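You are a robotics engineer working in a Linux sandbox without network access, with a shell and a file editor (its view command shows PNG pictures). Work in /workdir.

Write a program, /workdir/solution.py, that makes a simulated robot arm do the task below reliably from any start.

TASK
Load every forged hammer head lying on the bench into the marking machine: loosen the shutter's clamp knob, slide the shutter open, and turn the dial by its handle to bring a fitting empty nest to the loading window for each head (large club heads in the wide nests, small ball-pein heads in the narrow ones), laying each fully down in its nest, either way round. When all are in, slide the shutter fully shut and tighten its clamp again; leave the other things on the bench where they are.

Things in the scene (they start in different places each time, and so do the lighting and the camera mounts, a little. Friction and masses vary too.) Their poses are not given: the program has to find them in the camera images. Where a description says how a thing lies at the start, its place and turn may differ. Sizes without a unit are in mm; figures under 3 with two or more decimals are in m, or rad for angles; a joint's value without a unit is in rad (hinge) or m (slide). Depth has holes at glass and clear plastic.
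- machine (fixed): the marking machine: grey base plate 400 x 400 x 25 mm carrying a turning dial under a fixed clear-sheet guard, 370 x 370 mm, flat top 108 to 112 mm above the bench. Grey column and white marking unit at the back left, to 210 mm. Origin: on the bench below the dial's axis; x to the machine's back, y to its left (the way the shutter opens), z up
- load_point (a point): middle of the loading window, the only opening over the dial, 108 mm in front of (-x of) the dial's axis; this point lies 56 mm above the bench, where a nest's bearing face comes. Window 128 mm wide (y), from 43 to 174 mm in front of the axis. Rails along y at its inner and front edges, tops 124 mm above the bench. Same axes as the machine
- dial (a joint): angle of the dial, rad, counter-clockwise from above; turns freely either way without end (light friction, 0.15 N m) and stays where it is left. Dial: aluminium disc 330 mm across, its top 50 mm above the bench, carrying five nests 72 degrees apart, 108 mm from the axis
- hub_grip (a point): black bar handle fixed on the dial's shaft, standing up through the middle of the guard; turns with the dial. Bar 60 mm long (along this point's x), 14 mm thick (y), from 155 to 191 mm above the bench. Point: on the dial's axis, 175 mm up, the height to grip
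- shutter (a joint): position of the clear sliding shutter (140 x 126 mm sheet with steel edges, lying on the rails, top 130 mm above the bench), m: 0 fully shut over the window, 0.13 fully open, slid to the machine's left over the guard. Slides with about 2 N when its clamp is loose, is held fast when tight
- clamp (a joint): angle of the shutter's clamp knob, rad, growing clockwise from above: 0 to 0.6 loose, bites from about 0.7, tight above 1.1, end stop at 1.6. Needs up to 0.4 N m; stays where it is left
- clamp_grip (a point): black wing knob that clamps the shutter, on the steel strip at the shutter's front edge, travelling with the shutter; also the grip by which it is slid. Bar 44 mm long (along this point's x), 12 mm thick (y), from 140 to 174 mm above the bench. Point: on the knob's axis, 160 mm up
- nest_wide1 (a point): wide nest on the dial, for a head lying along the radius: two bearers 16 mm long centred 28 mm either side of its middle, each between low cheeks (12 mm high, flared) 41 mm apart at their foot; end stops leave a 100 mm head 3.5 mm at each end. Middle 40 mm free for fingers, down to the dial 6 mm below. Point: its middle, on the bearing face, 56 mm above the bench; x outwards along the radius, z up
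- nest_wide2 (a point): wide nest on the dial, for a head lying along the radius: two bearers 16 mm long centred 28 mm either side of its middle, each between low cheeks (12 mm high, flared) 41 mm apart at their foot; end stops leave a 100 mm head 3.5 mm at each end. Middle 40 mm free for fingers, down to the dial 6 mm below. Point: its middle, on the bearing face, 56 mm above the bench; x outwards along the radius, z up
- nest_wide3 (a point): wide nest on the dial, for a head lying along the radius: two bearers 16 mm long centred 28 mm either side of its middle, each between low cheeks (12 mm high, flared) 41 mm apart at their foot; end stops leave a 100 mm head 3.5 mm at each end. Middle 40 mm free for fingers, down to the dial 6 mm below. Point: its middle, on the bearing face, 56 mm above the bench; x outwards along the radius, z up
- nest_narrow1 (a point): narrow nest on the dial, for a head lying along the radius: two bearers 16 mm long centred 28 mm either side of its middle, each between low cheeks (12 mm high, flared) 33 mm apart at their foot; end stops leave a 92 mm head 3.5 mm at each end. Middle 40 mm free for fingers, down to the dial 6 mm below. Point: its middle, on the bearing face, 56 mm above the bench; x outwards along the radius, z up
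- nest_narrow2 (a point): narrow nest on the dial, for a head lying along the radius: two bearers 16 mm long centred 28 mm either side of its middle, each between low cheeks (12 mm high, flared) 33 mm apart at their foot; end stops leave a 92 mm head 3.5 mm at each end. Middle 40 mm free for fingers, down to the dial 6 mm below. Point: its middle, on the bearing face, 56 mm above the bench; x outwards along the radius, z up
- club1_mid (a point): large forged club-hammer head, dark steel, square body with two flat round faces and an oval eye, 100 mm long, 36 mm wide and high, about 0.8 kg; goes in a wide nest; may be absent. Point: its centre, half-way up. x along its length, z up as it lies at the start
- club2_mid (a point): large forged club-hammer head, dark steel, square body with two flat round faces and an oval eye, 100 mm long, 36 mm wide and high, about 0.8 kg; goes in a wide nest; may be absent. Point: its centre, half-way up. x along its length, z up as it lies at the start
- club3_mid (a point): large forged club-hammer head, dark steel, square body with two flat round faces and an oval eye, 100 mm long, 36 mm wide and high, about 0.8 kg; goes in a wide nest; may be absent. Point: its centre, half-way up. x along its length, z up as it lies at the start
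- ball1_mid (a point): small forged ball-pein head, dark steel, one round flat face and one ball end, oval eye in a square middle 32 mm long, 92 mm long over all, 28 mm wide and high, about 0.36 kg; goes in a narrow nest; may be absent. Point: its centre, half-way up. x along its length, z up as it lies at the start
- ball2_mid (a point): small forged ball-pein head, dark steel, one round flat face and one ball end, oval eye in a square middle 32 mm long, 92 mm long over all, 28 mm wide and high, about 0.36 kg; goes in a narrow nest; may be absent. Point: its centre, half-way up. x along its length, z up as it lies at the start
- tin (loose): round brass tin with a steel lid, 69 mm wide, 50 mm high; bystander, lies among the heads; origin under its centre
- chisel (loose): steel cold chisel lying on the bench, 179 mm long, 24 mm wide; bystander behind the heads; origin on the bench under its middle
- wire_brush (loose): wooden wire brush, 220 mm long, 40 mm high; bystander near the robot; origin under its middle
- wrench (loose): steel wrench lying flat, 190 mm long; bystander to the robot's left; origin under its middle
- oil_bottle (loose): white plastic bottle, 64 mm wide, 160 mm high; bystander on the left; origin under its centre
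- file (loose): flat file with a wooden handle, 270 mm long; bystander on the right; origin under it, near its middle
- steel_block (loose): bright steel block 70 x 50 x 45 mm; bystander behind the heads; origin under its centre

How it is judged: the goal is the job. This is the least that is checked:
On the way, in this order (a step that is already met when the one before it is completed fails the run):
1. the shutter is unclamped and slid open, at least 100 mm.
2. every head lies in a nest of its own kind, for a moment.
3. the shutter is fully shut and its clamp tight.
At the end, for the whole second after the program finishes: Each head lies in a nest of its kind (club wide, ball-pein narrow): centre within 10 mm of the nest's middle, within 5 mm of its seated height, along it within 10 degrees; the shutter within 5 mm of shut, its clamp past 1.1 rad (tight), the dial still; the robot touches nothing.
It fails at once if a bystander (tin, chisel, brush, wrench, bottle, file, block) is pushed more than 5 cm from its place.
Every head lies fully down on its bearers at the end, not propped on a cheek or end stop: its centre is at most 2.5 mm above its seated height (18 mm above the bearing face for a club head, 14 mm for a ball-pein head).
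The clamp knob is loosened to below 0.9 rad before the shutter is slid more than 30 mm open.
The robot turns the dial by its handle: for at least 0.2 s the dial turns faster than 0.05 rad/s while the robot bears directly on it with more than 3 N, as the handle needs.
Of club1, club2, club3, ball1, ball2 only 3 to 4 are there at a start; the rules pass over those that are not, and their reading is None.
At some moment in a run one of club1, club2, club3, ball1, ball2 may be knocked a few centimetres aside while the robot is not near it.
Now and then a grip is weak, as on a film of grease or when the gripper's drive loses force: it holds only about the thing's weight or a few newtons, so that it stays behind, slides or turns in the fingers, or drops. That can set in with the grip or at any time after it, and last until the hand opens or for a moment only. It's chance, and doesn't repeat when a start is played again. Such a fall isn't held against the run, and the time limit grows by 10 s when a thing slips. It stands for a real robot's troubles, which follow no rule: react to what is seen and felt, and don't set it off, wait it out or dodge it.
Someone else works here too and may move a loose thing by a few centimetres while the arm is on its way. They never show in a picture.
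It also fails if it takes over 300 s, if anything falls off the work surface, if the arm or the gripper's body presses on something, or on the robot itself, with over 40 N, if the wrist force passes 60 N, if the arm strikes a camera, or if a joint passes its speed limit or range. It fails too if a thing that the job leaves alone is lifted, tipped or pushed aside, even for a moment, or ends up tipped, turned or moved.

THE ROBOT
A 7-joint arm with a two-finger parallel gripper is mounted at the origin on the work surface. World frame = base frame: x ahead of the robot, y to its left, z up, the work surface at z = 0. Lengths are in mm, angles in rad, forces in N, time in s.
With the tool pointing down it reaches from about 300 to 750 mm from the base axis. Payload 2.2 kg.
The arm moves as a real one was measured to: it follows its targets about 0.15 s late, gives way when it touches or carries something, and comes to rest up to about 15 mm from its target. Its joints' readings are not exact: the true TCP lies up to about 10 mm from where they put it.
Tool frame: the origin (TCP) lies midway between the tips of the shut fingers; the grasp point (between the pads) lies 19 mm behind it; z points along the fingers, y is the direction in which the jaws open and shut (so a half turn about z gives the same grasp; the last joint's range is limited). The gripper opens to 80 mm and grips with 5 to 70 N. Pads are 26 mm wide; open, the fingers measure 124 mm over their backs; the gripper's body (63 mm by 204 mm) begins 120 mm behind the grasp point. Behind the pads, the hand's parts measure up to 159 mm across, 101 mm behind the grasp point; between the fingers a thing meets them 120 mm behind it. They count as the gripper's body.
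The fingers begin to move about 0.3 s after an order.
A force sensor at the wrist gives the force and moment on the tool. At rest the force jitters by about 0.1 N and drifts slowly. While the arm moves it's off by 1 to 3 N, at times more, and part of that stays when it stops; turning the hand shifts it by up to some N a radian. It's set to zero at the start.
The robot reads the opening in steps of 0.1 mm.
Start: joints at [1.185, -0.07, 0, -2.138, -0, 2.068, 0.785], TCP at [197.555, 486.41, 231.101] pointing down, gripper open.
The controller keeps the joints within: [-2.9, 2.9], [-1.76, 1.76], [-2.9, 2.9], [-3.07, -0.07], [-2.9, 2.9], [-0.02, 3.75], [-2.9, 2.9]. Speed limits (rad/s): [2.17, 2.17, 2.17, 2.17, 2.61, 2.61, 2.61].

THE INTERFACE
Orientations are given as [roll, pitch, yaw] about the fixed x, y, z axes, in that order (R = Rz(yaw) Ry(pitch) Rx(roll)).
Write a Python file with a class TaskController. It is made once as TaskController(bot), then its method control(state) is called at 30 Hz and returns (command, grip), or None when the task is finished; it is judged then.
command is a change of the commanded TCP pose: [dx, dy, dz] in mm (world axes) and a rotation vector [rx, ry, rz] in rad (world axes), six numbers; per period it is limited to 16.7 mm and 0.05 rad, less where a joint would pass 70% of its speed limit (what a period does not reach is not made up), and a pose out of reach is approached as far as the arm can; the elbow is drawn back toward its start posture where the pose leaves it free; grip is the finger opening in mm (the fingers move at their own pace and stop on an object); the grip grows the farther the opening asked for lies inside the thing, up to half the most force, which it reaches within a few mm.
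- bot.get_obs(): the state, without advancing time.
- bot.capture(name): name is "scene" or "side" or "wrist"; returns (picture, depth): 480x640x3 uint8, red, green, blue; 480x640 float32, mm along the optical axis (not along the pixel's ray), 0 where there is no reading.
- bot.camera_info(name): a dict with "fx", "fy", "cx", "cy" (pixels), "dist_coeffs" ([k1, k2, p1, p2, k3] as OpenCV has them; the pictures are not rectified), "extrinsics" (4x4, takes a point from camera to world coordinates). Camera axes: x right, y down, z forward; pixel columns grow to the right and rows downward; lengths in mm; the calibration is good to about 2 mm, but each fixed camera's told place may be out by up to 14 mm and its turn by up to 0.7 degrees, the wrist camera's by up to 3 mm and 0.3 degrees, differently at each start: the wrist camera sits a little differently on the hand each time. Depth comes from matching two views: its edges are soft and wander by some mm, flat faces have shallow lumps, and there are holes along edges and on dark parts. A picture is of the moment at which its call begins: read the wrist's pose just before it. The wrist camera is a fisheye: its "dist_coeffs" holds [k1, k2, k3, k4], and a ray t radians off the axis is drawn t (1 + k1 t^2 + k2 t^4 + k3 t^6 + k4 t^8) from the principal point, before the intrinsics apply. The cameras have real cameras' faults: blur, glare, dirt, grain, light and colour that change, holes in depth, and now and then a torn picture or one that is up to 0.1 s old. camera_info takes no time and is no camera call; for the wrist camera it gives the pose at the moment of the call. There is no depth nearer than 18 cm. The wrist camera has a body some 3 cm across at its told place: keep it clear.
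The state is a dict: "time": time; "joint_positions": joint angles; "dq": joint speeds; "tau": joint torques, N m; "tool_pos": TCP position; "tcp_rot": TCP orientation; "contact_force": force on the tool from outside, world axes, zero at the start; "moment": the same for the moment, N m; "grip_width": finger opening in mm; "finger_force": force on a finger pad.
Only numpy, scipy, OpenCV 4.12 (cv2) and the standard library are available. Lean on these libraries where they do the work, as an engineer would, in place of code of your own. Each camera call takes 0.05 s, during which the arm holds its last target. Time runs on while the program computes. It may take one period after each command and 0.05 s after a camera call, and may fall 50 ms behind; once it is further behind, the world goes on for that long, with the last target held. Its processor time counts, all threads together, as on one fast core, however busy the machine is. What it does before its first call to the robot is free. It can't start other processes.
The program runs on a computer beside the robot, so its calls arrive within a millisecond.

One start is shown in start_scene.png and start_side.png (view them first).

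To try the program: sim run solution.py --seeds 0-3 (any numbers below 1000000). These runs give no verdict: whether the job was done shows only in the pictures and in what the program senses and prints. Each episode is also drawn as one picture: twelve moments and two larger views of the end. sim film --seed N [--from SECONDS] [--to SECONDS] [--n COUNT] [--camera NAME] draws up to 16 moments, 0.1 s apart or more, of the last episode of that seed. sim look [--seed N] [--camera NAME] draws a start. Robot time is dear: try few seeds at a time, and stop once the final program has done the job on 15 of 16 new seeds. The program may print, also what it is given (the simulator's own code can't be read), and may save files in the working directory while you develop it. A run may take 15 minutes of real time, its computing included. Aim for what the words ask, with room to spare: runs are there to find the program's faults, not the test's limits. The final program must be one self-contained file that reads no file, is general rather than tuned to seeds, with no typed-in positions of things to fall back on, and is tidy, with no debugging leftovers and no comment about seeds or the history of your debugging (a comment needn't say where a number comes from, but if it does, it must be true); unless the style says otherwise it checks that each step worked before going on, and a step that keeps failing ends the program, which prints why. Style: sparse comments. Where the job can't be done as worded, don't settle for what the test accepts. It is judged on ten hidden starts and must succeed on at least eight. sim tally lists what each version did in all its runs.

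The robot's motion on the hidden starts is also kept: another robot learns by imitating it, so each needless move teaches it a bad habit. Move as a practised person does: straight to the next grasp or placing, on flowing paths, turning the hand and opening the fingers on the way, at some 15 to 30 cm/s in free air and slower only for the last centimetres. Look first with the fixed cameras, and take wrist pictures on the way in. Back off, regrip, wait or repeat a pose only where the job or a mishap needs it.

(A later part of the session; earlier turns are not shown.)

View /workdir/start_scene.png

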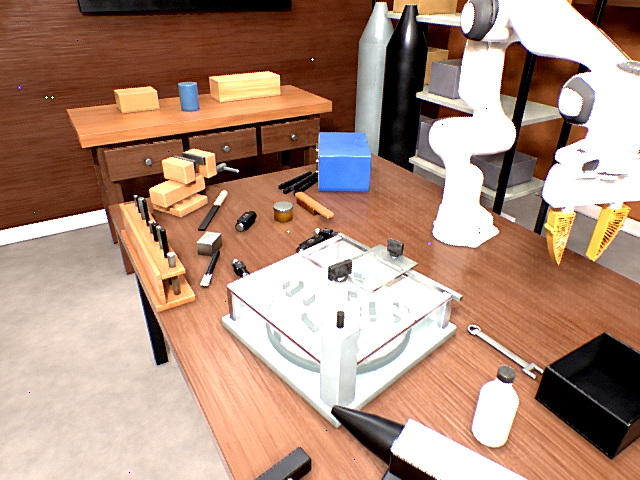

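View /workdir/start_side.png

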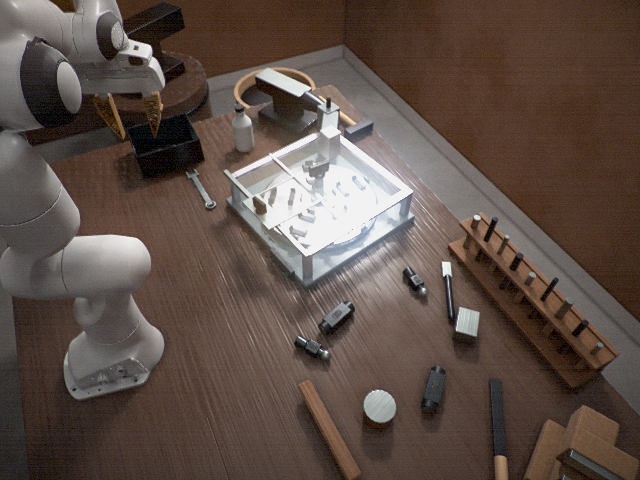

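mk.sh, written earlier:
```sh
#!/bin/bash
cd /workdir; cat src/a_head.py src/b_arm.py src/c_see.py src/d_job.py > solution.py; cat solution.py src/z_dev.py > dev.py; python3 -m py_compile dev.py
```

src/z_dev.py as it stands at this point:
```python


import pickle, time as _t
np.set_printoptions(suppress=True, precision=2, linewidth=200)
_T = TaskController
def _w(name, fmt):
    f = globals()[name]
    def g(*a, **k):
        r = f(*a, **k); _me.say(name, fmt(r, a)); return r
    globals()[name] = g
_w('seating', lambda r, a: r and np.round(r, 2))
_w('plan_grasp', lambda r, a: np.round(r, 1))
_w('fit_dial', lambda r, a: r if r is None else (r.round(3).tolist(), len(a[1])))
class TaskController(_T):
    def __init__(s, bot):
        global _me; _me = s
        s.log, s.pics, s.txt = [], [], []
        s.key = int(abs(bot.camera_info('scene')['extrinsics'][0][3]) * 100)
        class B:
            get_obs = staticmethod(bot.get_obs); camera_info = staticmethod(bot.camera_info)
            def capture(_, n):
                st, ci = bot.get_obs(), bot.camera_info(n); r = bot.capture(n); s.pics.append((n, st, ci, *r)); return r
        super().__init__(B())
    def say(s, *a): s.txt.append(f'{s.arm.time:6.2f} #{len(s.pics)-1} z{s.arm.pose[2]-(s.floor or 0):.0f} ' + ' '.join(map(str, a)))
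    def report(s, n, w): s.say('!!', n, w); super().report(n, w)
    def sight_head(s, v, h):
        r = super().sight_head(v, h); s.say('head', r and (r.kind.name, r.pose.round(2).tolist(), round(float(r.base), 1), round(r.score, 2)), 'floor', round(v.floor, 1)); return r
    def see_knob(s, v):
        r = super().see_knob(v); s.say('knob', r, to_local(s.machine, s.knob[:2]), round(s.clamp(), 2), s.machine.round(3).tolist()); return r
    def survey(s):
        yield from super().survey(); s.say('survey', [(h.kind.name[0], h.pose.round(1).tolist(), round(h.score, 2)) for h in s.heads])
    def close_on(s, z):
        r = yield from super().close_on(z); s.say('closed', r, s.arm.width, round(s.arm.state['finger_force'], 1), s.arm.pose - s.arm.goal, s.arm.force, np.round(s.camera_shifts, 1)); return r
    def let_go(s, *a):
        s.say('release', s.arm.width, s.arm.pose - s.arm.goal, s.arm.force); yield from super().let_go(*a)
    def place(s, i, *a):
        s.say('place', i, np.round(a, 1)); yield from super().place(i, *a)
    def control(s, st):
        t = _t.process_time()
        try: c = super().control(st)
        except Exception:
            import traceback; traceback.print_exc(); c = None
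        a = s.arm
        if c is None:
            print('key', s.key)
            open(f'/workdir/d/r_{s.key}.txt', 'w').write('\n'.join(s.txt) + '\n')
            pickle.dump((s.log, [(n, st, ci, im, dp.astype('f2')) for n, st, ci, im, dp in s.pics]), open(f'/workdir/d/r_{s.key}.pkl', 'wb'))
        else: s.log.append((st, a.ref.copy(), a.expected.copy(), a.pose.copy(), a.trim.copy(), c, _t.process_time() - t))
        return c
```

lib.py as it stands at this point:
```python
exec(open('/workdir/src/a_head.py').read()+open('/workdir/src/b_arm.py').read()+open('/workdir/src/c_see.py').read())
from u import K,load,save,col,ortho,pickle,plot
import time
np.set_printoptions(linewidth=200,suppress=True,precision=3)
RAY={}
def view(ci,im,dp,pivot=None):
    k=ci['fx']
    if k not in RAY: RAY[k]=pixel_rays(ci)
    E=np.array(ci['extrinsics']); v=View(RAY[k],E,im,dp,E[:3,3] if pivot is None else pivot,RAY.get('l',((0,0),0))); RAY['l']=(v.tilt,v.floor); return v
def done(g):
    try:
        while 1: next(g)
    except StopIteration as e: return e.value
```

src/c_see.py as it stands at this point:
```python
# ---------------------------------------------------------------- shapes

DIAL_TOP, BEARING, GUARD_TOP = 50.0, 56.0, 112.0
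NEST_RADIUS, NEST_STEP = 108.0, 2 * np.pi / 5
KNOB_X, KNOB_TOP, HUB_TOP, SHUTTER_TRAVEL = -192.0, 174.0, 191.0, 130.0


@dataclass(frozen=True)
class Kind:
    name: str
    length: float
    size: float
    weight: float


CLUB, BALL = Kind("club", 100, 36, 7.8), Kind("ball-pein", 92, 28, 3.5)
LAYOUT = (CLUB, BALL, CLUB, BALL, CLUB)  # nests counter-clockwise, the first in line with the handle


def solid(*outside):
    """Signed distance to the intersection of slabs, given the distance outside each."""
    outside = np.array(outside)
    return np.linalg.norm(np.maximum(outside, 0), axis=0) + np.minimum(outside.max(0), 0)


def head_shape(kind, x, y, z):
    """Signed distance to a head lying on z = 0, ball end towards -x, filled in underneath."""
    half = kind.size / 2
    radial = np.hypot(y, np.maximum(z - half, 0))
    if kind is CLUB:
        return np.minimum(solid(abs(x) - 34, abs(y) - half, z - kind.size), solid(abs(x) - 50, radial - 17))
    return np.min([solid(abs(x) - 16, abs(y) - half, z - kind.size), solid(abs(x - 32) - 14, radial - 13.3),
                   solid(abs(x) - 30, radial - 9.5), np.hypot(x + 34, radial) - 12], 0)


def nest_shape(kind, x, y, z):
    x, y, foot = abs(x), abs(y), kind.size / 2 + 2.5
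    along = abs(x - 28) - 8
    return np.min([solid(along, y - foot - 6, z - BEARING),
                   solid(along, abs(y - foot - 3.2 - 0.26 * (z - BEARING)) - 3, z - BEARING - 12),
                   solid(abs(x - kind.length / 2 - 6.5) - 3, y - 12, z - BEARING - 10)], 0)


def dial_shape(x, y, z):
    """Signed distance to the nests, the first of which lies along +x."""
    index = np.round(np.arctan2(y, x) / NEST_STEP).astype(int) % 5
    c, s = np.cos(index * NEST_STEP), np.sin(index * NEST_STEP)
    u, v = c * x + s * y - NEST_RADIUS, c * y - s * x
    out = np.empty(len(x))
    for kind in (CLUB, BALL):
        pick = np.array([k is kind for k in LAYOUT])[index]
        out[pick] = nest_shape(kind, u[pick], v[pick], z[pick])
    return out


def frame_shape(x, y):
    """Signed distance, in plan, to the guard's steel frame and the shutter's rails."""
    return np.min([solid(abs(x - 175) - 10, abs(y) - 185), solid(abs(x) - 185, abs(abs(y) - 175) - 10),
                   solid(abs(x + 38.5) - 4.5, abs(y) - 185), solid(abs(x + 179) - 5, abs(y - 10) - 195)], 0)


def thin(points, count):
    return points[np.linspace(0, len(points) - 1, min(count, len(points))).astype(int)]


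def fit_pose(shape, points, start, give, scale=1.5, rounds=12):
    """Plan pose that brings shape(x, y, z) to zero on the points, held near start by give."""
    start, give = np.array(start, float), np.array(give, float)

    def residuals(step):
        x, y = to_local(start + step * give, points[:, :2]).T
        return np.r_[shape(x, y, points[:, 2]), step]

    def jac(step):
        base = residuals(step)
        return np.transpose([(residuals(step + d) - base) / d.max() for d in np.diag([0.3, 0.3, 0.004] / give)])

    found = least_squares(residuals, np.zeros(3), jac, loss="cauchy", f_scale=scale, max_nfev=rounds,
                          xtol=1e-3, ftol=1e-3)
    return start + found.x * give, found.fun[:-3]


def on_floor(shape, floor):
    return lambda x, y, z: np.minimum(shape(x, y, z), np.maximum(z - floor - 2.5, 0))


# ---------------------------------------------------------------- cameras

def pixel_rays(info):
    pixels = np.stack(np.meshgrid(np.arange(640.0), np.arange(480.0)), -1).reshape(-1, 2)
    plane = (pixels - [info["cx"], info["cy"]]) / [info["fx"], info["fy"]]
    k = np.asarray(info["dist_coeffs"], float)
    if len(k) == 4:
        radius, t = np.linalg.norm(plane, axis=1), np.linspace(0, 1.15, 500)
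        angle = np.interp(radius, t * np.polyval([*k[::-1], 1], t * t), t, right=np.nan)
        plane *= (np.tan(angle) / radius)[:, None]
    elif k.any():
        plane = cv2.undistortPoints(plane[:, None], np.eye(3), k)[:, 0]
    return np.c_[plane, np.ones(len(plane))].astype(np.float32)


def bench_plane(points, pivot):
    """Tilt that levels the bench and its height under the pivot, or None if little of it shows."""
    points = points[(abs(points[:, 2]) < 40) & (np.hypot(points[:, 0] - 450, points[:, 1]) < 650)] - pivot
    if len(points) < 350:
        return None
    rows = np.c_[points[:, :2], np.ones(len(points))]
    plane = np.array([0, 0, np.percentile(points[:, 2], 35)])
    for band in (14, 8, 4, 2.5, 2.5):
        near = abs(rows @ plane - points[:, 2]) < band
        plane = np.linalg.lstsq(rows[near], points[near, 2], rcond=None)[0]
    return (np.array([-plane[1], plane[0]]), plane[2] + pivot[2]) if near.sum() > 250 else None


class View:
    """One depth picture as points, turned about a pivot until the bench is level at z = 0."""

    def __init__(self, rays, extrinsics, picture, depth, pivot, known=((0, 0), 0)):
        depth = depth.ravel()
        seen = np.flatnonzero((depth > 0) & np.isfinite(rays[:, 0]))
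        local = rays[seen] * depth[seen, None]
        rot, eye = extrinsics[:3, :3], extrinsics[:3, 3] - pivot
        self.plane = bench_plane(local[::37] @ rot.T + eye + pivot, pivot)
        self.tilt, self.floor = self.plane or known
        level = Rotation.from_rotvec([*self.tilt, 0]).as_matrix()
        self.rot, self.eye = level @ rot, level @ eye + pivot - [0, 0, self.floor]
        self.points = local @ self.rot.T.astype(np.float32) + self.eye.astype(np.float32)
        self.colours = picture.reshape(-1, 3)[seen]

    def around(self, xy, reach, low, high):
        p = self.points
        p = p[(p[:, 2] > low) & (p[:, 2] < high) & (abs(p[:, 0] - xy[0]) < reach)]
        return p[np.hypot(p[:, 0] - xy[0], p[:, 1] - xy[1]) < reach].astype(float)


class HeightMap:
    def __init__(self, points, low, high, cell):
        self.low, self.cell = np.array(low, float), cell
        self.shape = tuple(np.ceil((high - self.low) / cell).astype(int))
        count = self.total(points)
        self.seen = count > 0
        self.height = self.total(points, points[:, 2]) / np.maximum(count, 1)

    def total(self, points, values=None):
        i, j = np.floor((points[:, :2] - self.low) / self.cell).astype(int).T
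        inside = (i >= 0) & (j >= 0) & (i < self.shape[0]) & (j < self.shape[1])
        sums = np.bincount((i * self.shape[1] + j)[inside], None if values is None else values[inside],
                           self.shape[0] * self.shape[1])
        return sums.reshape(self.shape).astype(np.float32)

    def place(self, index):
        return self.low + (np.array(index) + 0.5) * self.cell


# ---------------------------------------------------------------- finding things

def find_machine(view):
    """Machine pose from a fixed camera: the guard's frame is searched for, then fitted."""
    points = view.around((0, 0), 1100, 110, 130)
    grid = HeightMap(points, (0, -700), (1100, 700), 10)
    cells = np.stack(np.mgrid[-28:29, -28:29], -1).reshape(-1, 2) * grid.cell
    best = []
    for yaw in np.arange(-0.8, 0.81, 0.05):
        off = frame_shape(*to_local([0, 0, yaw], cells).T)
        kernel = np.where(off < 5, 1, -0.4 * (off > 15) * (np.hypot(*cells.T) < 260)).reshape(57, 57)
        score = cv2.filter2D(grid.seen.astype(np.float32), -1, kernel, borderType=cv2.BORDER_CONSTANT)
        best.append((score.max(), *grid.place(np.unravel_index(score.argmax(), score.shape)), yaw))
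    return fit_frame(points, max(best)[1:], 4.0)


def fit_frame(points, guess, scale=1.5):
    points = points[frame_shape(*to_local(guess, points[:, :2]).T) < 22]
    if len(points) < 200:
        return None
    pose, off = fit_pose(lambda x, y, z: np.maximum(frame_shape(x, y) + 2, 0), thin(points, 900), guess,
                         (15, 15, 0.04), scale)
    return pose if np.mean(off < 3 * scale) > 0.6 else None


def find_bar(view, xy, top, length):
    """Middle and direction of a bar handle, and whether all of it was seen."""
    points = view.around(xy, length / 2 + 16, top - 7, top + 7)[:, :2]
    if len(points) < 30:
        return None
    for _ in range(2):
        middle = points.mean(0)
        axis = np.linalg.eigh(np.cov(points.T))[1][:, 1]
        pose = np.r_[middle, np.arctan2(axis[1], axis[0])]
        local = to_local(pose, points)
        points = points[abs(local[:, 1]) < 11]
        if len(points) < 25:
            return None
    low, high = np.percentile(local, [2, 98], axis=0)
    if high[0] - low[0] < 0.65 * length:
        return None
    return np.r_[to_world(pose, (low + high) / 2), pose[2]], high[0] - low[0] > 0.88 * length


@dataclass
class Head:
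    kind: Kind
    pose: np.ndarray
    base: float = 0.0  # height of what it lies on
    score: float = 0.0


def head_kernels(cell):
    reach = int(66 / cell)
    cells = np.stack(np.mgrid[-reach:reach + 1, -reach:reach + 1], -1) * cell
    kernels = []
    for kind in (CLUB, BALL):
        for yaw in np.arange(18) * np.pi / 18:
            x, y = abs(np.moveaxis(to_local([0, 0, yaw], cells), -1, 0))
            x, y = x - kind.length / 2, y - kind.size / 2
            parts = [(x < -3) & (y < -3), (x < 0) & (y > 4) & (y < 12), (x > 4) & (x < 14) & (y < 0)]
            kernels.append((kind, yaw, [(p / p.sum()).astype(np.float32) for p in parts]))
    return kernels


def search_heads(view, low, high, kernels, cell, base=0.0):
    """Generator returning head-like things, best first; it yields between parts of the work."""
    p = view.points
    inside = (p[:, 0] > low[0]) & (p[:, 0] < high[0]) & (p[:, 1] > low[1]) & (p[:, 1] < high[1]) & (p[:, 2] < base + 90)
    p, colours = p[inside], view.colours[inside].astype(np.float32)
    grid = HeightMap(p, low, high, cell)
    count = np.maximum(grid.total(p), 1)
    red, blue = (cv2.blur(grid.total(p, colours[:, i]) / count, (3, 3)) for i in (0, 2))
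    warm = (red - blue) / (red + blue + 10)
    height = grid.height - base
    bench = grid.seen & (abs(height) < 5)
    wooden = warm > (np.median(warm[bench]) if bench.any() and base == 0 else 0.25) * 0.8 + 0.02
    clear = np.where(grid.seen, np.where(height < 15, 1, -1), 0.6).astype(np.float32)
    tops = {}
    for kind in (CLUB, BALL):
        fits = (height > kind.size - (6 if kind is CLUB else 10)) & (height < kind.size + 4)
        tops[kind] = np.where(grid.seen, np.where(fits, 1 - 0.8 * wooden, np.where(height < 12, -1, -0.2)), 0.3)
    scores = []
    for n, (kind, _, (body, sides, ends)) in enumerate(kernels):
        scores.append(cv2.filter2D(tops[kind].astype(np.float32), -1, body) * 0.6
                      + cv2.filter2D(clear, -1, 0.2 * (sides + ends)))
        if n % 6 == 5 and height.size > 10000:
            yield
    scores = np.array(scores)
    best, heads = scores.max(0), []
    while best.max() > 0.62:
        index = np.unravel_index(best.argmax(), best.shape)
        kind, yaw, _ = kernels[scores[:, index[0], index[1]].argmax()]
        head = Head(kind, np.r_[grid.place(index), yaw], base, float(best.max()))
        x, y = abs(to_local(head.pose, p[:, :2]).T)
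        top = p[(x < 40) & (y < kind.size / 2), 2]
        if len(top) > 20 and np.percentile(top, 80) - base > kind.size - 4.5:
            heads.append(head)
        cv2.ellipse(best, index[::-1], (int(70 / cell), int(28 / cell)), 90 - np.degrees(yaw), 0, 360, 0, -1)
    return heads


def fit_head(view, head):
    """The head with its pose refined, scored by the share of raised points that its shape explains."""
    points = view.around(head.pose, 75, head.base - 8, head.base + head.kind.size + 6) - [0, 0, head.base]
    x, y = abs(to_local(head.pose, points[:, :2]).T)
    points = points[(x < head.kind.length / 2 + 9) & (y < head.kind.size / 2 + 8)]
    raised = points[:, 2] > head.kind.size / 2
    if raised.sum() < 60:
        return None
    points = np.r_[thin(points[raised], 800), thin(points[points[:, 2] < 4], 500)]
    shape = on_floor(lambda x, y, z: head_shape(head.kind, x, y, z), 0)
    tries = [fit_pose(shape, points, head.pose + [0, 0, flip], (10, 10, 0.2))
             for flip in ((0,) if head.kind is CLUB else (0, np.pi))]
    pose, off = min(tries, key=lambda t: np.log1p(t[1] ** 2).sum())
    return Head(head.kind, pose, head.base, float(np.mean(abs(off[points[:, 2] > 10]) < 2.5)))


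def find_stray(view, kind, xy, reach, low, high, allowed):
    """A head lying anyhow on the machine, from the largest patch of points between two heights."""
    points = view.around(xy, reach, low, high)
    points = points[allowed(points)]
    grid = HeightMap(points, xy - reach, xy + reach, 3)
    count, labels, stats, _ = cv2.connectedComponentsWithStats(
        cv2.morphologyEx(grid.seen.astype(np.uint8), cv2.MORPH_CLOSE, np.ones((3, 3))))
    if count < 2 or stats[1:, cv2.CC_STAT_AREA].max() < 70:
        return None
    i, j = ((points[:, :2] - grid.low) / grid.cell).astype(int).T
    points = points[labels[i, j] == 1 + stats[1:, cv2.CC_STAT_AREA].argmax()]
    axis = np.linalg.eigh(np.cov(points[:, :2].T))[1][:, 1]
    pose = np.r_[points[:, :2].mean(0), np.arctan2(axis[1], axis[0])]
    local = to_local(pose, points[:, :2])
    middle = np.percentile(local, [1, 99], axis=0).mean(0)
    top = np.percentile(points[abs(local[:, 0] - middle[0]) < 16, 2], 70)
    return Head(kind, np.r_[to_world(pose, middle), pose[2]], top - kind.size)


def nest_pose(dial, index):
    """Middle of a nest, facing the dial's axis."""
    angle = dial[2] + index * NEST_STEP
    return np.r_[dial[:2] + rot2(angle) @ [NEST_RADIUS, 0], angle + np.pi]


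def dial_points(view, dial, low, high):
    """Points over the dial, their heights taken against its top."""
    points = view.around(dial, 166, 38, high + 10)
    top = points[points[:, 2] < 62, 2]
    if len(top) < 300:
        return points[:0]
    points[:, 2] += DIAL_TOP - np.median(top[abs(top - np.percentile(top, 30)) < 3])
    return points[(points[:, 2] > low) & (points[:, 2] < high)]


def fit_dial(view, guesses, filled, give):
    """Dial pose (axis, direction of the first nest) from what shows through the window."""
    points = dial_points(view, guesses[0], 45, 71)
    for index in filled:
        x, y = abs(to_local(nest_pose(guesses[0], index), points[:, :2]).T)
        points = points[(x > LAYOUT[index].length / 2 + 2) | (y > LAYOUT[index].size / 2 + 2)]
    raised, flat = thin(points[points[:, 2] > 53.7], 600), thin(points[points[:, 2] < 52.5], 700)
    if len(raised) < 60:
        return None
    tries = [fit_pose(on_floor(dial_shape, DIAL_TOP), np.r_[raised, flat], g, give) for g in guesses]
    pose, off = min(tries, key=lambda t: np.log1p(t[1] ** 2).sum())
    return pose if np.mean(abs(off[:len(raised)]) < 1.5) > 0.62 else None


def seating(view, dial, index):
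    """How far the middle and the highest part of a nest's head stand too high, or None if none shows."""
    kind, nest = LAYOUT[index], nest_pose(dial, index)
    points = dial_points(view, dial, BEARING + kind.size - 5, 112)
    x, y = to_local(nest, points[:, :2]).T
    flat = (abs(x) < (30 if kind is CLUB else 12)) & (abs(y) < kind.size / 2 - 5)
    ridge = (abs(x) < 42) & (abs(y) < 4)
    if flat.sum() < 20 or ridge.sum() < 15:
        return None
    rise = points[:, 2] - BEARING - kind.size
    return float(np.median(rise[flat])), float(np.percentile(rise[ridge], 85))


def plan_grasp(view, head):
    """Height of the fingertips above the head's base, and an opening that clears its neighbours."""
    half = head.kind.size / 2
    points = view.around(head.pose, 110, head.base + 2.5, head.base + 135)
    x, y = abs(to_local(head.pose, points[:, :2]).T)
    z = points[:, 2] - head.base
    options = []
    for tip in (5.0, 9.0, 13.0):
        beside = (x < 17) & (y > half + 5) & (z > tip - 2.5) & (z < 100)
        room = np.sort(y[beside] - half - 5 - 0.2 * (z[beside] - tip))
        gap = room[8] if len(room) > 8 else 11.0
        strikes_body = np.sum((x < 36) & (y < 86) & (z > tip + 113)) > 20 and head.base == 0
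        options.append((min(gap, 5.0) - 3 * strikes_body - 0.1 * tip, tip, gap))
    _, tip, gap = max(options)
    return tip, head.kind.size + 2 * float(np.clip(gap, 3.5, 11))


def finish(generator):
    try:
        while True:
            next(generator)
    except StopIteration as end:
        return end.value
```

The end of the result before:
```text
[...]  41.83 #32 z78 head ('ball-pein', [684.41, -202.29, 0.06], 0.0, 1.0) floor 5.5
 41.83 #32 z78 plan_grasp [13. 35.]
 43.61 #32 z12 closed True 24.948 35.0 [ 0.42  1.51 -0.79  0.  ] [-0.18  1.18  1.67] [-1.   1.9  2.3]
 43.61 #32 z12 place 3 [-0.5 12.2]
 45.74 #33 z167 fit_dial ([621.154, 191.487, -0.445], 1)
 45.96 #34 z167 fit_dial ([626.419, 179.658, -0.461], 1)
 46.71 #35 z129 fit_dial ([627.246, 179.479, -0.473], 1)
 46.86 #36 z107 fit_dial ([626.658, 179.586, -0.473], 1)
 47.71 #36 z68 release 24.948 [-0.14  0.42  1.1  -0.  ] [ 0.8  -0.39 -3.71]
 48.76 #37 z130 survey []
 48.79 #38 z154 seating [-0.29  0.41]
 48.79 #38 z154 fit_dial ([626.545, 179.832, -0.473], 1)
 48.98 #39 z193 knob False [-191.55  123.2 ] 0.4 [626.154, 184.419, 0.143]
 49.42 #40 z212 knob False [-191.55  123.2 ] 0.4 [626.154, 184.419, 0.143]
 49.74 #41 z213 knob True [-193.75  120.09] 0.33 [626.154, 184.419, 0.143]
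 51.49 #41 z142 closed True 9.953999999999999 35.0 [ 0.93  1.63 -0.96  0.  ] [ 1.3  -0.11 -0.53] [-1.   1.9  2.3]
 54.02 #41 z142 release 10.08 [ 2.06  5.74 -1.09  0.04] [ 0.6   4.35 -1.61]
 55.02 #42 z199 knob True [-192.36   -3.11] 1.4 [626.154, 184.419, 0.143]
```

```bash
cd /workdir; python3 - <<'E'
s=open('src/z_dev.py').read()
s=s.replace("(n, st, ci, im, dp.astype('f2'))","(n, st, ci, cv2.imencode('.jpg', im)[1], cv2.imencode('.png', np.clip(dp * 8, 0, 65535).astype('u2'))[1])")
open('src/z_dev.py','w').write(s)
s=open('src/c_see.py').read()
s=s.replace("def plan_grasp(view, head):","def plan_grasp(view, head, hand_height):").replace("(z > tip - 2.5) & (z < 100)","(z > tip - 2.5) & (z < min(100, hand_height - head.base - 25))")
open('src/c_see.py','w').write(s)
s=open('src/d_job.py').read()
s=s.replace("plan_grasp(view, head)","plan_grasp(view, head, self.height())")
open('src/d_job.py','w').write(s)
E
cat >> lib.py <<'E'
def run(k):
    log,pics=pickle.load(open(f'/workdir/d/r_{K.get(k,k)}.pkl','rb'))
    return log,[(n,st,ci,cv2.imdecode(im,1),cv2.imdecode(dp,-1).astype('f4')/8) for n,st,ci,im,dp in pics]
def trace(log,t0=0,t1=999,name='a.png'):
    log=[l for l in log if t0<l[0]['time']<t1]
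    t=np.array([l[0]['time'] for l in log]); ref,ex,po,tr=[np.array([l[i] for l in log]) for i in range(1,5)]; c=np.array([l[5][0] for l in log])
    v=np.diff(po,axis=0,prepend=po[:1])/np.diff(t,prepend=t[0]-1)[:,None]
    plot(t,[('speed,z,yawrate',np.c_[np.linalg.norm(v[:,:3],axis=1),po[:,2],abs(v[:,3])*200],0,400),('po-ex',(po-ex)[:,:3],-10,10),('cmd',c[:,:3],-17,17),('trim',tr[:,:3],-10,10),('F',[l[0]['contact_force'] for l in log],-16,16),('grip',[(l[0]['grip_width'],l[0]['finger_force'],l[6]*500) for l in log],0,80)],name)
E
./mk.sh; sim run dev.py --seeds 0-2; for k in 107679 108305 109354; do grep -vE 'plan_grasp|knob' d/r_$k.txt; echo; done;  python3 -c "
from lib import *
trace(run(0)[0],0,40)"
```

View /workdir/pics/a.png

```text
seed 0: ran (61.11 s, 0.46 s of it while the program computed)
  peaks (forces smoothed over 0.04 s; joint_speed as a share of its limit): {'wrist_N': 9.27, 'joint_speed': 0.56}; upsets: ['club3 knocked at 53.6 s']
  printed:
    13.2 s, loading a ball-pein head: the head slipped out of the fingers
    Done: 3 heads loaded, shutter shut and clamped.
    key 107679
seed 1: ran (66.1 s, 0.52 s of it while the program computed)
  peaks (forces smoothed over 0.04 s; joint_speed as a share of its limit): {'wrist_N': 9.04, 'joint_speed': 0.56}; upsets: ['ball1 knocked at 44.2 s']
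  printed:
    Done: 3 heads loaded, shutter shut and clamped.
    key 108305
seed 2: ran (67.95 s, 0.47 s of it while the program computed)
  peaks (forces smoothed over 0.04 s; joint_speed as a share of its limit): {'wrist_N': 11.05, 'joint_speed': 0.6}; upsets: ['club1 was moved 19 mm at 10.8 s', 'club3 knocked at 60.8 s']
  printed:
    32.3 s, loading a club head: the head slipped out of the fingers
    Done: 3 heads loaded, shutter shut and clamped.
    key 109354
seed 0 drawn, picture: /workdir/pics/film_40_0.png
seed 1 drawn, picture: /workdir/pics/film_40_1.png
seed 2 drawn, picture: /workdir/pics/film_40_2.png
3 run
  4.50 #4 z142 closed True 10.08 35.0 [ 1.05  0.37 -1.04 -0.  ] [ 1.36 -1.5  -1.01] []
  7.18 #5 z142 survey [('b', [439.3, -179.8, -0.0], 0.86), ('b', [691.2, -190.5, -0.0], 0.85), ('c', [586.3, -277.3, 0.2], 0.82)]
  7.18 #5 z142 release 10.08 [ 0.24 -4.01 -0.77  0.  ] [-0.12 -2.56 -0.46]
  8.18 #6 z199 fit_dial ([625.59, 184.513, 2.094], 6)
 10.37 #7 z172 head ('ball-pein', [436.8, -186.68, -0.06], 0.0, 0.98) floor 3.5
 10.68 #8 z149 head ('ball-pein', [436.36, -187.29, -0.07], 0.0, 0.99) floor 3.6
 10.93 #9 z119 head ('ball-pein', [436.78, -187.1, -0.08], 0.0, 0.99) floor 3.6
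 11.18 #10 z81 head ('ball-pein', [436.86, -186.77, -0.08], 0.0, 1.0) floor 3.7
 12.73 #10 z3 closed True 25.83 35.0 [-1.13 -0.17 -1.66  0.  ] [ 0.91 -0.49  0.44] [-1.1]
 12.73 #10 z3 place 1 [1.1 3.3]
 13.23 #10 z37 !! loading a ball-pein head the head slipped out of the fingers
 13.23 #10 z37 release 17.892000000000003 [  1.97  -0.31 -47.69   0.  ] [ 0.23 -0.39 -2.04]
 14.85 #11 z165 head ('ball-pein', [435.74, -187.81, -0.07], 0.0, 0.99) floor 3.8
 14.85 #12 z165 head ('ball-pein', [436.14, -187.77, -0.06], 0.0, 0.98) floor 3.8
 15.10 #13 z163 head ('ball-pein', [436.15, -187.75, -0.06], 0.0, 0.98) floor 3.6
 15.35 #14 z142 head ('ball-pein', [436.06, -187.48, -0.07], 0.0, 0.98) floor 3.6
 15.60 #15 z104 head ('ball-pein', [436.5, -187.21, -0.08], 0.0, 0.99) floor 3.8
 15.85 #16 z69 head ('ball-pein', [436.69, -186.58, -0.08], 0.0, 1.0) floor 3.8
 17.40 #16 z3 closed True 25.704 35.0 [-0.54 -0.03 -2.02 -0.  ] [ 1.08 -1.26 -0.69] [-1.1]
 17.40 #16 z3 place 1 [0.5 3. ]
 19.40 #17 z165 fit_dial ([626.669, 181.696, 2.093], 1)
 19.58 #18 z166 fit_dial ([626.178, 181.656, 2.095], 1)
 20.37 #19 z124 fit_dial ([625.707, 182.171, 2.095], 1)
 20.58 #20 z96 fit_dial ([626.236, 182.656, 2.095], 1)
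 21.47 #20 z59 release 25.704 [0.2  0.12 1.48 0.  ] [ 0.84 -0.46 -3.51]
 22.57 #21 z151 seating [-0.54  0.53]
 22.57 #21 z151 fit_dial ([626.265, 182.363, 2.091], 1)
 25.98 #21 z157 closed True 12.095999999999998 35.0 [ 2.43  0.76 -0.56 -0.  ] [-0.63  0.41  2.02] [-1.1]
 26.93 #22 z158 survey [('b', [691.2, -190.5, -0.0], 0.86), ('c', [586.3, -277.3, 0.2], 0.84)]
 27.57 #22 z158 release 12.095999999999998 [ 4.02  0.37 -0.31  0.02] [ 1.64  0.63 -0.94]
 30.72 #24 z168 head ('club', [583.43, -289.58, 0.17], 0.0, 0.99) floor 4.7
 31.10 #25 z146 head ('club', [583.19, -288.66, 0.13], 0.0, 0.99) floor 4.9
 31.35 #26 z117 head ('club', [583.27, -289.03, 0.14], 0.0, 1.0) floor 4.9
 31.60 #27 z79 head ('club', [583.72, -288.47, 0.14], 0.0, 1.0) floor 5.1
 33.15 #27 z4 closed True 34.272 35.0 [-0.91 -0.32 -1.3  -0.  ] [-2.26  2.36  4.72] [-1.1  1.4]
 33.15 #27 z4 place 2 [0.9 3.7]
 35.58 #28 z167 fit_dial ([626.766, 180.029, 0.786], 1)
 35.80 #29 z168 fit_dial ([626.827, 181.406, 0.8], 1)
 36.62 #30 z125 fit_dial ([626.982, 182.418, 0.799], 1)
 36.83 #31 z97 fit_dial ([626.277, 181.915, 0.799], 1)
 37.75 #31 z60 release 34.272 [ 0.32  0.49  1.36 -0.  ] [ 0.89 -0.67 -6.59]
 38.85 #32 z151 seating [0.01 0.93]
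 38.85 #32 z151 fit_dial ([626.503, 180.653, 0.784], 1)
 41.23 #32 z157 closed True 12.095999999999998 35.0 [ 0.85 -0.78 -0.55 -0.  ] [ 1.04 -0.14 -0.23] [-1.1  1.4]
 42.12 #33 z157 survey [('b', [687.2, -190.4, -0.0], 0.88)]
 42.75 #33 z158 release 12.095999999999998 [ 0.23  2.12 -0.44  0.02] [ 1.48  0.66 -0.89]
 45.40 #35 z182 head ('ball-pein', [683.71, -201.05, 0.06], 0.0, 0.98) floor 5.0
 45.82 #36 z146 head ('ball-pein', [683.86, -201.88, 0.07], 0.0, 0.99) floor 5.3
 46.07 #37 z117 head ('ball-pein', [684.04, -201.75, 0.05], 0.0, 1.0) floor 5.1
 46.32 #38 z79 head ('ball-pein', [684.38, -201.53, 0.06], 0.0, 1.0) floor 5.5
 47.87 #38 z4 closed True 25.578 35.0 [-0.49 -0.01 -1.23  0.  ] [0.94 0.66 0.54] [-1.1  1.4  1.3]
 47.87 #38 z4 place 3 [0.5 3.8]
 50.03 #39 z167 fit_dial ([626.667, 179.625, -0.456], 1)
 50.28 #40 z167 fit_dial ([626.133, 180.383, -0.464], 1)
 51.10 #41 z120 fit_dial ([626.579, 180.129, -0.465], 1)
 51.28 #42 z96 fit_dial ([626.467, 180.421, -0.465], 1)
 52.13 #42 z60 release 25.578 [-0.07  0.49  1.14 -0.  ] [ 0.93 -0.45 -3.72]
 53.22 #43 z129 survey []
 53.25 #44 z152 seating [-0.61  0.36]
 53.25 #44 z152 fit_dial ([626.575, 179.723, -0.472], 1)
 55.92 #47 z142 closed True 10.08 35.0 [ 0.91  1.45 -1.    0.  ] [ 1.3  -0.18 -0.54] [-1.1  1.4  1.3]
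 58.42 #47 z142 release 10.08 [ 1.67  4.64 -1.15  0.05] [ 0.48  3.9  -1.22]

  4.24 #4 z141 closed True 10.08 35.0 [-1.57 -1.12 -1.63 -0.  ] [-0.55  0.34 -1.43] []
  6.76 #5 z142 survey [('c', [470.3, -450.0, 2.6], 0.92), ('b', [370.6, -409.2, 1.7], 0.9), ('b', [507.6, -286.3, 2.4], 0.85)]
  6.76 #5 z142 release 10.08 [-1.37 -5.24 -1.46  0.  ] [-2.51 -2.31 -0.27]
  7.76 #6 z199 fit_dial ([579.249, 239.997, 5.493], 6)
 10.73 #6 z158 closed True 12.095999999999998 35.0 [ 1.1   1.1  -0.34  0.  ] [-1.71  0.39  1.8 ] [1.9]
 11.02 #7 z158 survey [('c', [470.3, -450.0, 2.6], 0.92), ('b', [370.6, -413.2, 1.7], 0.9), ('b', [507.6, -286.3, 2.4], 0.86)]
 11.45 #7 z158 release 12.222 [ 0.42 -0.01 -0.31 -0.09] [-3.3  -0.99  1.33]
 15.00 #9 z162 head ('ball-pein', [506.2, -298.0, 2.52], 0.0, 0.98) floor 5.1
 15.35 #10 z146 head ('ball-pein', [506.12, -298.19, 2.52], 0.0, 0.99) floor 5.2
 15.60 #11 z118 head ('ball-pein', [506.15, -298.57, 2.53], 0.0, 1.0) floor 5.1
 15.85 #12 z79 head ('ball-pein', [506.55, -298.26, 2.52], 0.0, 0.99) floor 5.1
 17.40 #12 z4 closed True 25.83 35.0 [-0.72 -0.02 -1.15 -0.  ] [-1.61  0.86  2.52] [1.9 0.4]
 17.40 #12 z4 place 3 [0.6 3.9]
 20.00 #13 z167 fit_dial ([580.652, 238.349, 6.02], 1)
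 20.25 #14 z165 fit_dial ([580.482, 237.579, 6.008], 1)
 21.07 #15 z124 fit_dial ([580.312, 238.781, 6.011], 1)
 21.28 #16 z96 fit_dial ([579.749, 239.121, 6.016], 1)
 22.23 #16 z60 release 25.83 [ 0.02 -0.06  1.27 -0.  ] [ 0.06 -0.11 -4.03]
 23.33 #17 z153 seating [-0.6  -0.08]
 23.33 #17 z153 fit_dial ([579.736, 238.828, 6.014], 1)
 25.72 #17 z158 closed True 12.095999999999998 35.0 [ 0.48  0.52 -0.25 -0.  ] [-1.31  0.52  1.5 ] [1.9 0.4]
 26.60 #18 z158 survey [('b', [370.6, -409.2, 1.7], 0.93), ('c', [470.3, -450.0, 2.6], 0.92)]
 27.23 #18 z158 release 12.095999999999998 [ 1.48 -2.13 -0.12 -0.03] [ 2.23 -0.78 -2.85]
 31.72 #20 z154 head ('club', [466.3, -460.72, 2.65], 0.0, 0.98) floor 5.6
 32.03 #21 z145 head ('club', [466.74, -460.24, 2.63], 0.0, 0.98) floor 5.7
 32.28 #22 z117 head ('club', [466.85, -460.38, 2.63], 0.0, 0.99) floor 5.6
 32.53 #23 z79 head ('club', [467.3, -460.39, 2.64], 0.0, 1.0) floor 5.6
 34.08 #23 z4 closed True 34.272 35.0 [-1.48 -0.52 -1.39 -0.  ] [-1.44  1.39  2.7 ] [1.9 0.4 0.5]
 34.08 #23 z4 place 2 [1.  3.6]
 37.42 #24 z169 fit_dial ([579.891, 238.827, 7.286], 1)
 37.67 #25 z166 fit_dial ([580.199, 237.854, 7.273], 1)
 38.55 #26 z125 fit_dial ([580.494, 238.985, 7.274], 1)
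 38.77 #27 z97 fit_dial ([580.07, 239.38, 7.276], 1)
 39.68 #27 z60 release 34.272 [0.03 0.28 1.32 0.  ] [-0.44  0.08 -6.4 ]
 40.78 #28 z151 seating [-0.1   0.82]
 40.78 #28 z151 fit_dial ([579.738, 239.842, 7.288], 1)
 43.17 #28 z157 closed True 12.095999999999998 35.0 [ 2.61 -1.62 -0.54 -0.  ] [ 0.83 -1.34  0.09] [1.9 0.4 0.5]
 44.05 #29 z158 survey [('b', [370.6, -413.2, 1.7], 0.91)]
 44.68 #29 z157 release 12.095999999999998 [ 3.2  -1.41 -0.5  -0.02] [ 7.1   0.2  -4.93]
 49.10 #31 z155 head ('ball-pein', [338.65, -385.7, 1.72], 0.0, 0.99) floor 4.8
 49.74 #32 z145 head ('ball-pein', [338.45, -385.98, 1.71], 0.0, 0.99) floor 4.6
 49.99 #33 z120 head ('ball-pein', [338.39, -385.85, 1.71], 0.0, 0.99) floor 4.6
 50.24 #34 z80 head ('ball-pein', [338.65, -385.86, 1.7], 0.0, 0.99) floor 4.6
 51.73 #34 z6 closed True 25.83 35.0 [0.52 0.41 0.97 0.  ] [-0.05  2.14  4.51] [1.9 0.4 0.5 3.6]
 51.73 #34 z6 place 1 [-0.3  6. ]
 54.79 #35 z166 fit_dial ([580.148, 237.037, 8.541], 1)
 55.08 #36 z165 fit_dial ([579.724, 237.615, 8.542], 1)
 55.89 #37 z123 fit_dial ([580.011, 239.353, 8.542], 1)
 56.08 #38 z98 fit_dial ([579.548, 239.394, 8.54], 1)
 57.09 #38 z62 release 25.83 [-0.32 -0.24  1.22 -0.  ] [-0.36 -0.4  -3.48]
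 58.17 #39 z132 survey []
 58.21 #40 z155 seating [-0.69  0.12]
 58.21 #40 z155 fit_dial ([579.792, 239.01, 8.535], 1)
 60.88 #43 z142 closed True 10.206 34.9 [ 0.19  0.48 -1.24  0.  ] [-0.59  0.06 -0.51] [1.9 0.4 0.5 3.6]
 63.41 #43 z142 release 10.206 [-0.56  4.48 -1.29  0.03] [-1.17  2.96 -1.63]

  4.48 #4 z142 closed True 10.206 35.0 [ 0.67  0.27 -1.23  0.  ] [ 1.56  0.91 -2.08] []
  7.13 #5 z142 survey [('c', [329.2, -346.1, -0.0], 0.88), ('c', [648.1, -200.4, 0.9], 0.83), ('c', [576.1, -403.0, 2.2], 0.81)]
  7.13 #5 z142 release 10.08 [-1.02 -3.59 -0.92  0.  ] [-2.45 -2.14  0.06]
  8.13 #6 z199 fit_dial ([577.561, 232.833, 0.786], 6)
 11.07 #7 z157 head ('club', [665.91, -220.36, 0.91], 0.0, 0.99) floor 4.8
 11.53 #8 z143 head ('club', [664.92, -220.2, 0.86], 0.0, 0.99) floor 4.7
 11.78 #9 z116 head ('club', [665.5, -220.17, 0.87], 0.0, 0.99) floor 4.7
 12.03 #10 z77 head ('club', [665.25, -220.07, 0.87], 0.0, 1.0) floor 4.9
 13.57 #10 z3 closed True 34.272 35.0 [-0.17 -1.65 -1.7   0.  ] [ 0.49 -0.05  1.1 ] [-0.7]
 13.57 #10 z3 place 2 [1.4 3.3]
 16.07 #11 z168 fit_dial ([579.985, 230.537, 0.793], 1)
 16.32 #12 z168 fit_dial ([579.152, 231.836, 0.797], 1)
 17.18 #13 z120 fit_dial ([578.856, 232.158, 0.796], 1)
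 17.36 #14 z96 fit_dial ([578.504, 232.578, 0.797], 1)
 18.24 #14 z60 release 34.272 [-0.04  0.72  1.27 -0.  ] [ 0.26  0.03 -6.84]
 19.34 #15 z151 seating [-0.04  0.81]
 19.34 #15 z151 fit_dial ([578.733, 231.966, 0.792], 1)
 21.73 #15 z158 closed True 12.222 35.0 [ 2.32 -2.3  -0.47 -0.  ] [ 0.72 -0.41 -0.29] [-0.7]
 24.07 #16 z157 survey [('c', [329.2, -346.1, -0.0], 0.93), ('c', [576.1, -403.0, 2.2], 0.83)]
 24.71 #16 z157 release 12.222 [ 5.24 -0.25 -0.6  -0.01] [ 3.64 -1.91 -1.54]
 29.32 #18 z155 head ('club', [330.16, -361.14, -0.07], 0.0, 0.99) floor 3.5
 29.71 #19 z146 head ('club', [329.48, -360.59, -0.08], 0.0, 0.99) floor 3.4
 29.96 #20 z118 head ('club', [329.72, -360.56, -0.07], 0.0, 0.99) floor 3.4
 30.21 #21 z80 head ('club', [330.09, -360.45, -0.07], 0.0, 0.99) floor 3.4
 31.76 #21 z4 closed True 34.272 35.0 [-0.13  0.62 -0.97  0.  ] [-2.01  1.97  2.85] [-0.7  2.5]
 31.76 #21 z4 place 0 [0.2 4. ]
 32.26 #21 z37 !! loading a club head the head slipped out of the fingers
 32.26 #21 z37 release 27.720000000000002 [  2.41  -0.44 -48.     0.  ] [-0.43  0.86 -4.55]
 33.88 #22 z165 head ('club', [329.25, -362.25, -0.07], 0.0, 0.98) floor 3.6
 33.88 #23 z165 head ('club', [329.33, -362.6, -0.07], 0.0, 0.98) floor 3.6
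 34.12 #24 z163 head ('club', [329.13, -362.75, -0.06], 0.0, 0.98) floor 3.5
 34.38 #25 z143 head ('club', [329.38, -362.18, -0.07], 0.0, 0.99) floor 3.4
 34.62 #26 z103 head ('club', [329.97, -362.1, -0.07], 0.0, 1.0) floor 3.4
 34.88 #27 z69 head ('club', [330.15, -361.79, -0.08], 0.0, 1.0) floor 3.4
 36.42 #27 z3 closed True 34.397999999999996 35.0 [-0.37  0.76 -2.13 -0.  ] [-1.    0.76  0.79] [-0.7  2.5]
 36.42 #27 z3 place 0 [0.4 2.9]
 39.46 #28 z167 fit_dial ([580.353, 227.594, 3.286], 1)
 39.71 #29 z165 fit_dial ([580.059, 228.384, 3.289], 1)
 40.52 #30 z124 fit_dial ([579.152, 229.968, 3.289], 1)
 40.74 #31 z95 fit_dial ([578.654, 229.944, 3.29], 1)
 41.73 #31 z59 release 34.397999999999996 [-0.31 -0.1   1.38 -0.  ] [-0.25 -0.06 -7.04]
 42.83 #32 z151 seating [-0.14  0.7 ]
 42.83 #32 z151 fit_dial ([579.067, 229.56, 3.287], 1)
 45.21 #32 z157 closed True 12.222 35.1 [ 0.01  0.98 -0.62  0.  ] [-0.22  0.7   0.31] [-0.7  2.5]
 46.09 #33 z157 survey [('c', [572.2, -398.9, 2.2], 0.83)]
 46.73 #33 z158 release 12.222 [ 2.56 -1.41 -0.47 -0.03] [ 4.79 -1.25 -5.32]
 50.81 #35 z156 head ('club', [578.93, -415.37, 2.18], 0.0, 0.99) floor 5.0
 51.23 #36 z145 head ('club', [579.14, -415.86, 2.19], 0.0, 0.99) floor 4.9
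 51.48 #37 z116 head ('club', [578.95, -415.94, 2.18], 0.0, 1.0) floor 4.7
 51.73 #38 z78 head ('club', [579.28, -415.9, 2.19], 0.0, 1.0) floor 4.9
 53.27 #38 z4 closed True 34.272 35.0 [-0.19  0.27 -1.25  0.  ] [1.14 1.19 0.67] [-0.7  2.5 -0.1]
 53.27 #38 z4 place 4 [-0.3  3.8]
 56.51 #39 z167 fit_dial ([580.244, 228.851, 4.546], 1)
 56.79 #40 z168 fit_dial ([579.788, 228.974, 4.539], 1)
 57.64 #41 z125 fit_dial ([579.165, 230.354, 4.54], 1)
 57.86 #42 z97 fit_dial ([579.08, 231.618, 4.539], 1)
 58.91 #42 z60 release 34.272 [-0.09  0.09  1.34 -0.  ] [-0.36  0.18 -8.41]
 59.99 #43 z129 survey []
 60.02 #44 z152 seating [-0.03  0.9 ]
 60.02 #44 z152 fit_dial ([578.727, 230.374, 4.541], 1)
 62.69 #47 z142 closed True 10.08 35.0 [ 0.35  0.83 -1.12 -0.  ] [-0.15  0.37 -1.1 ] [-0.7  2.5 -0.1]
 65.26 #47 z142 release 10.08 [ 1.53  6.08 -1.31  0.04] [ 0.37  3.81 -2.77]
```

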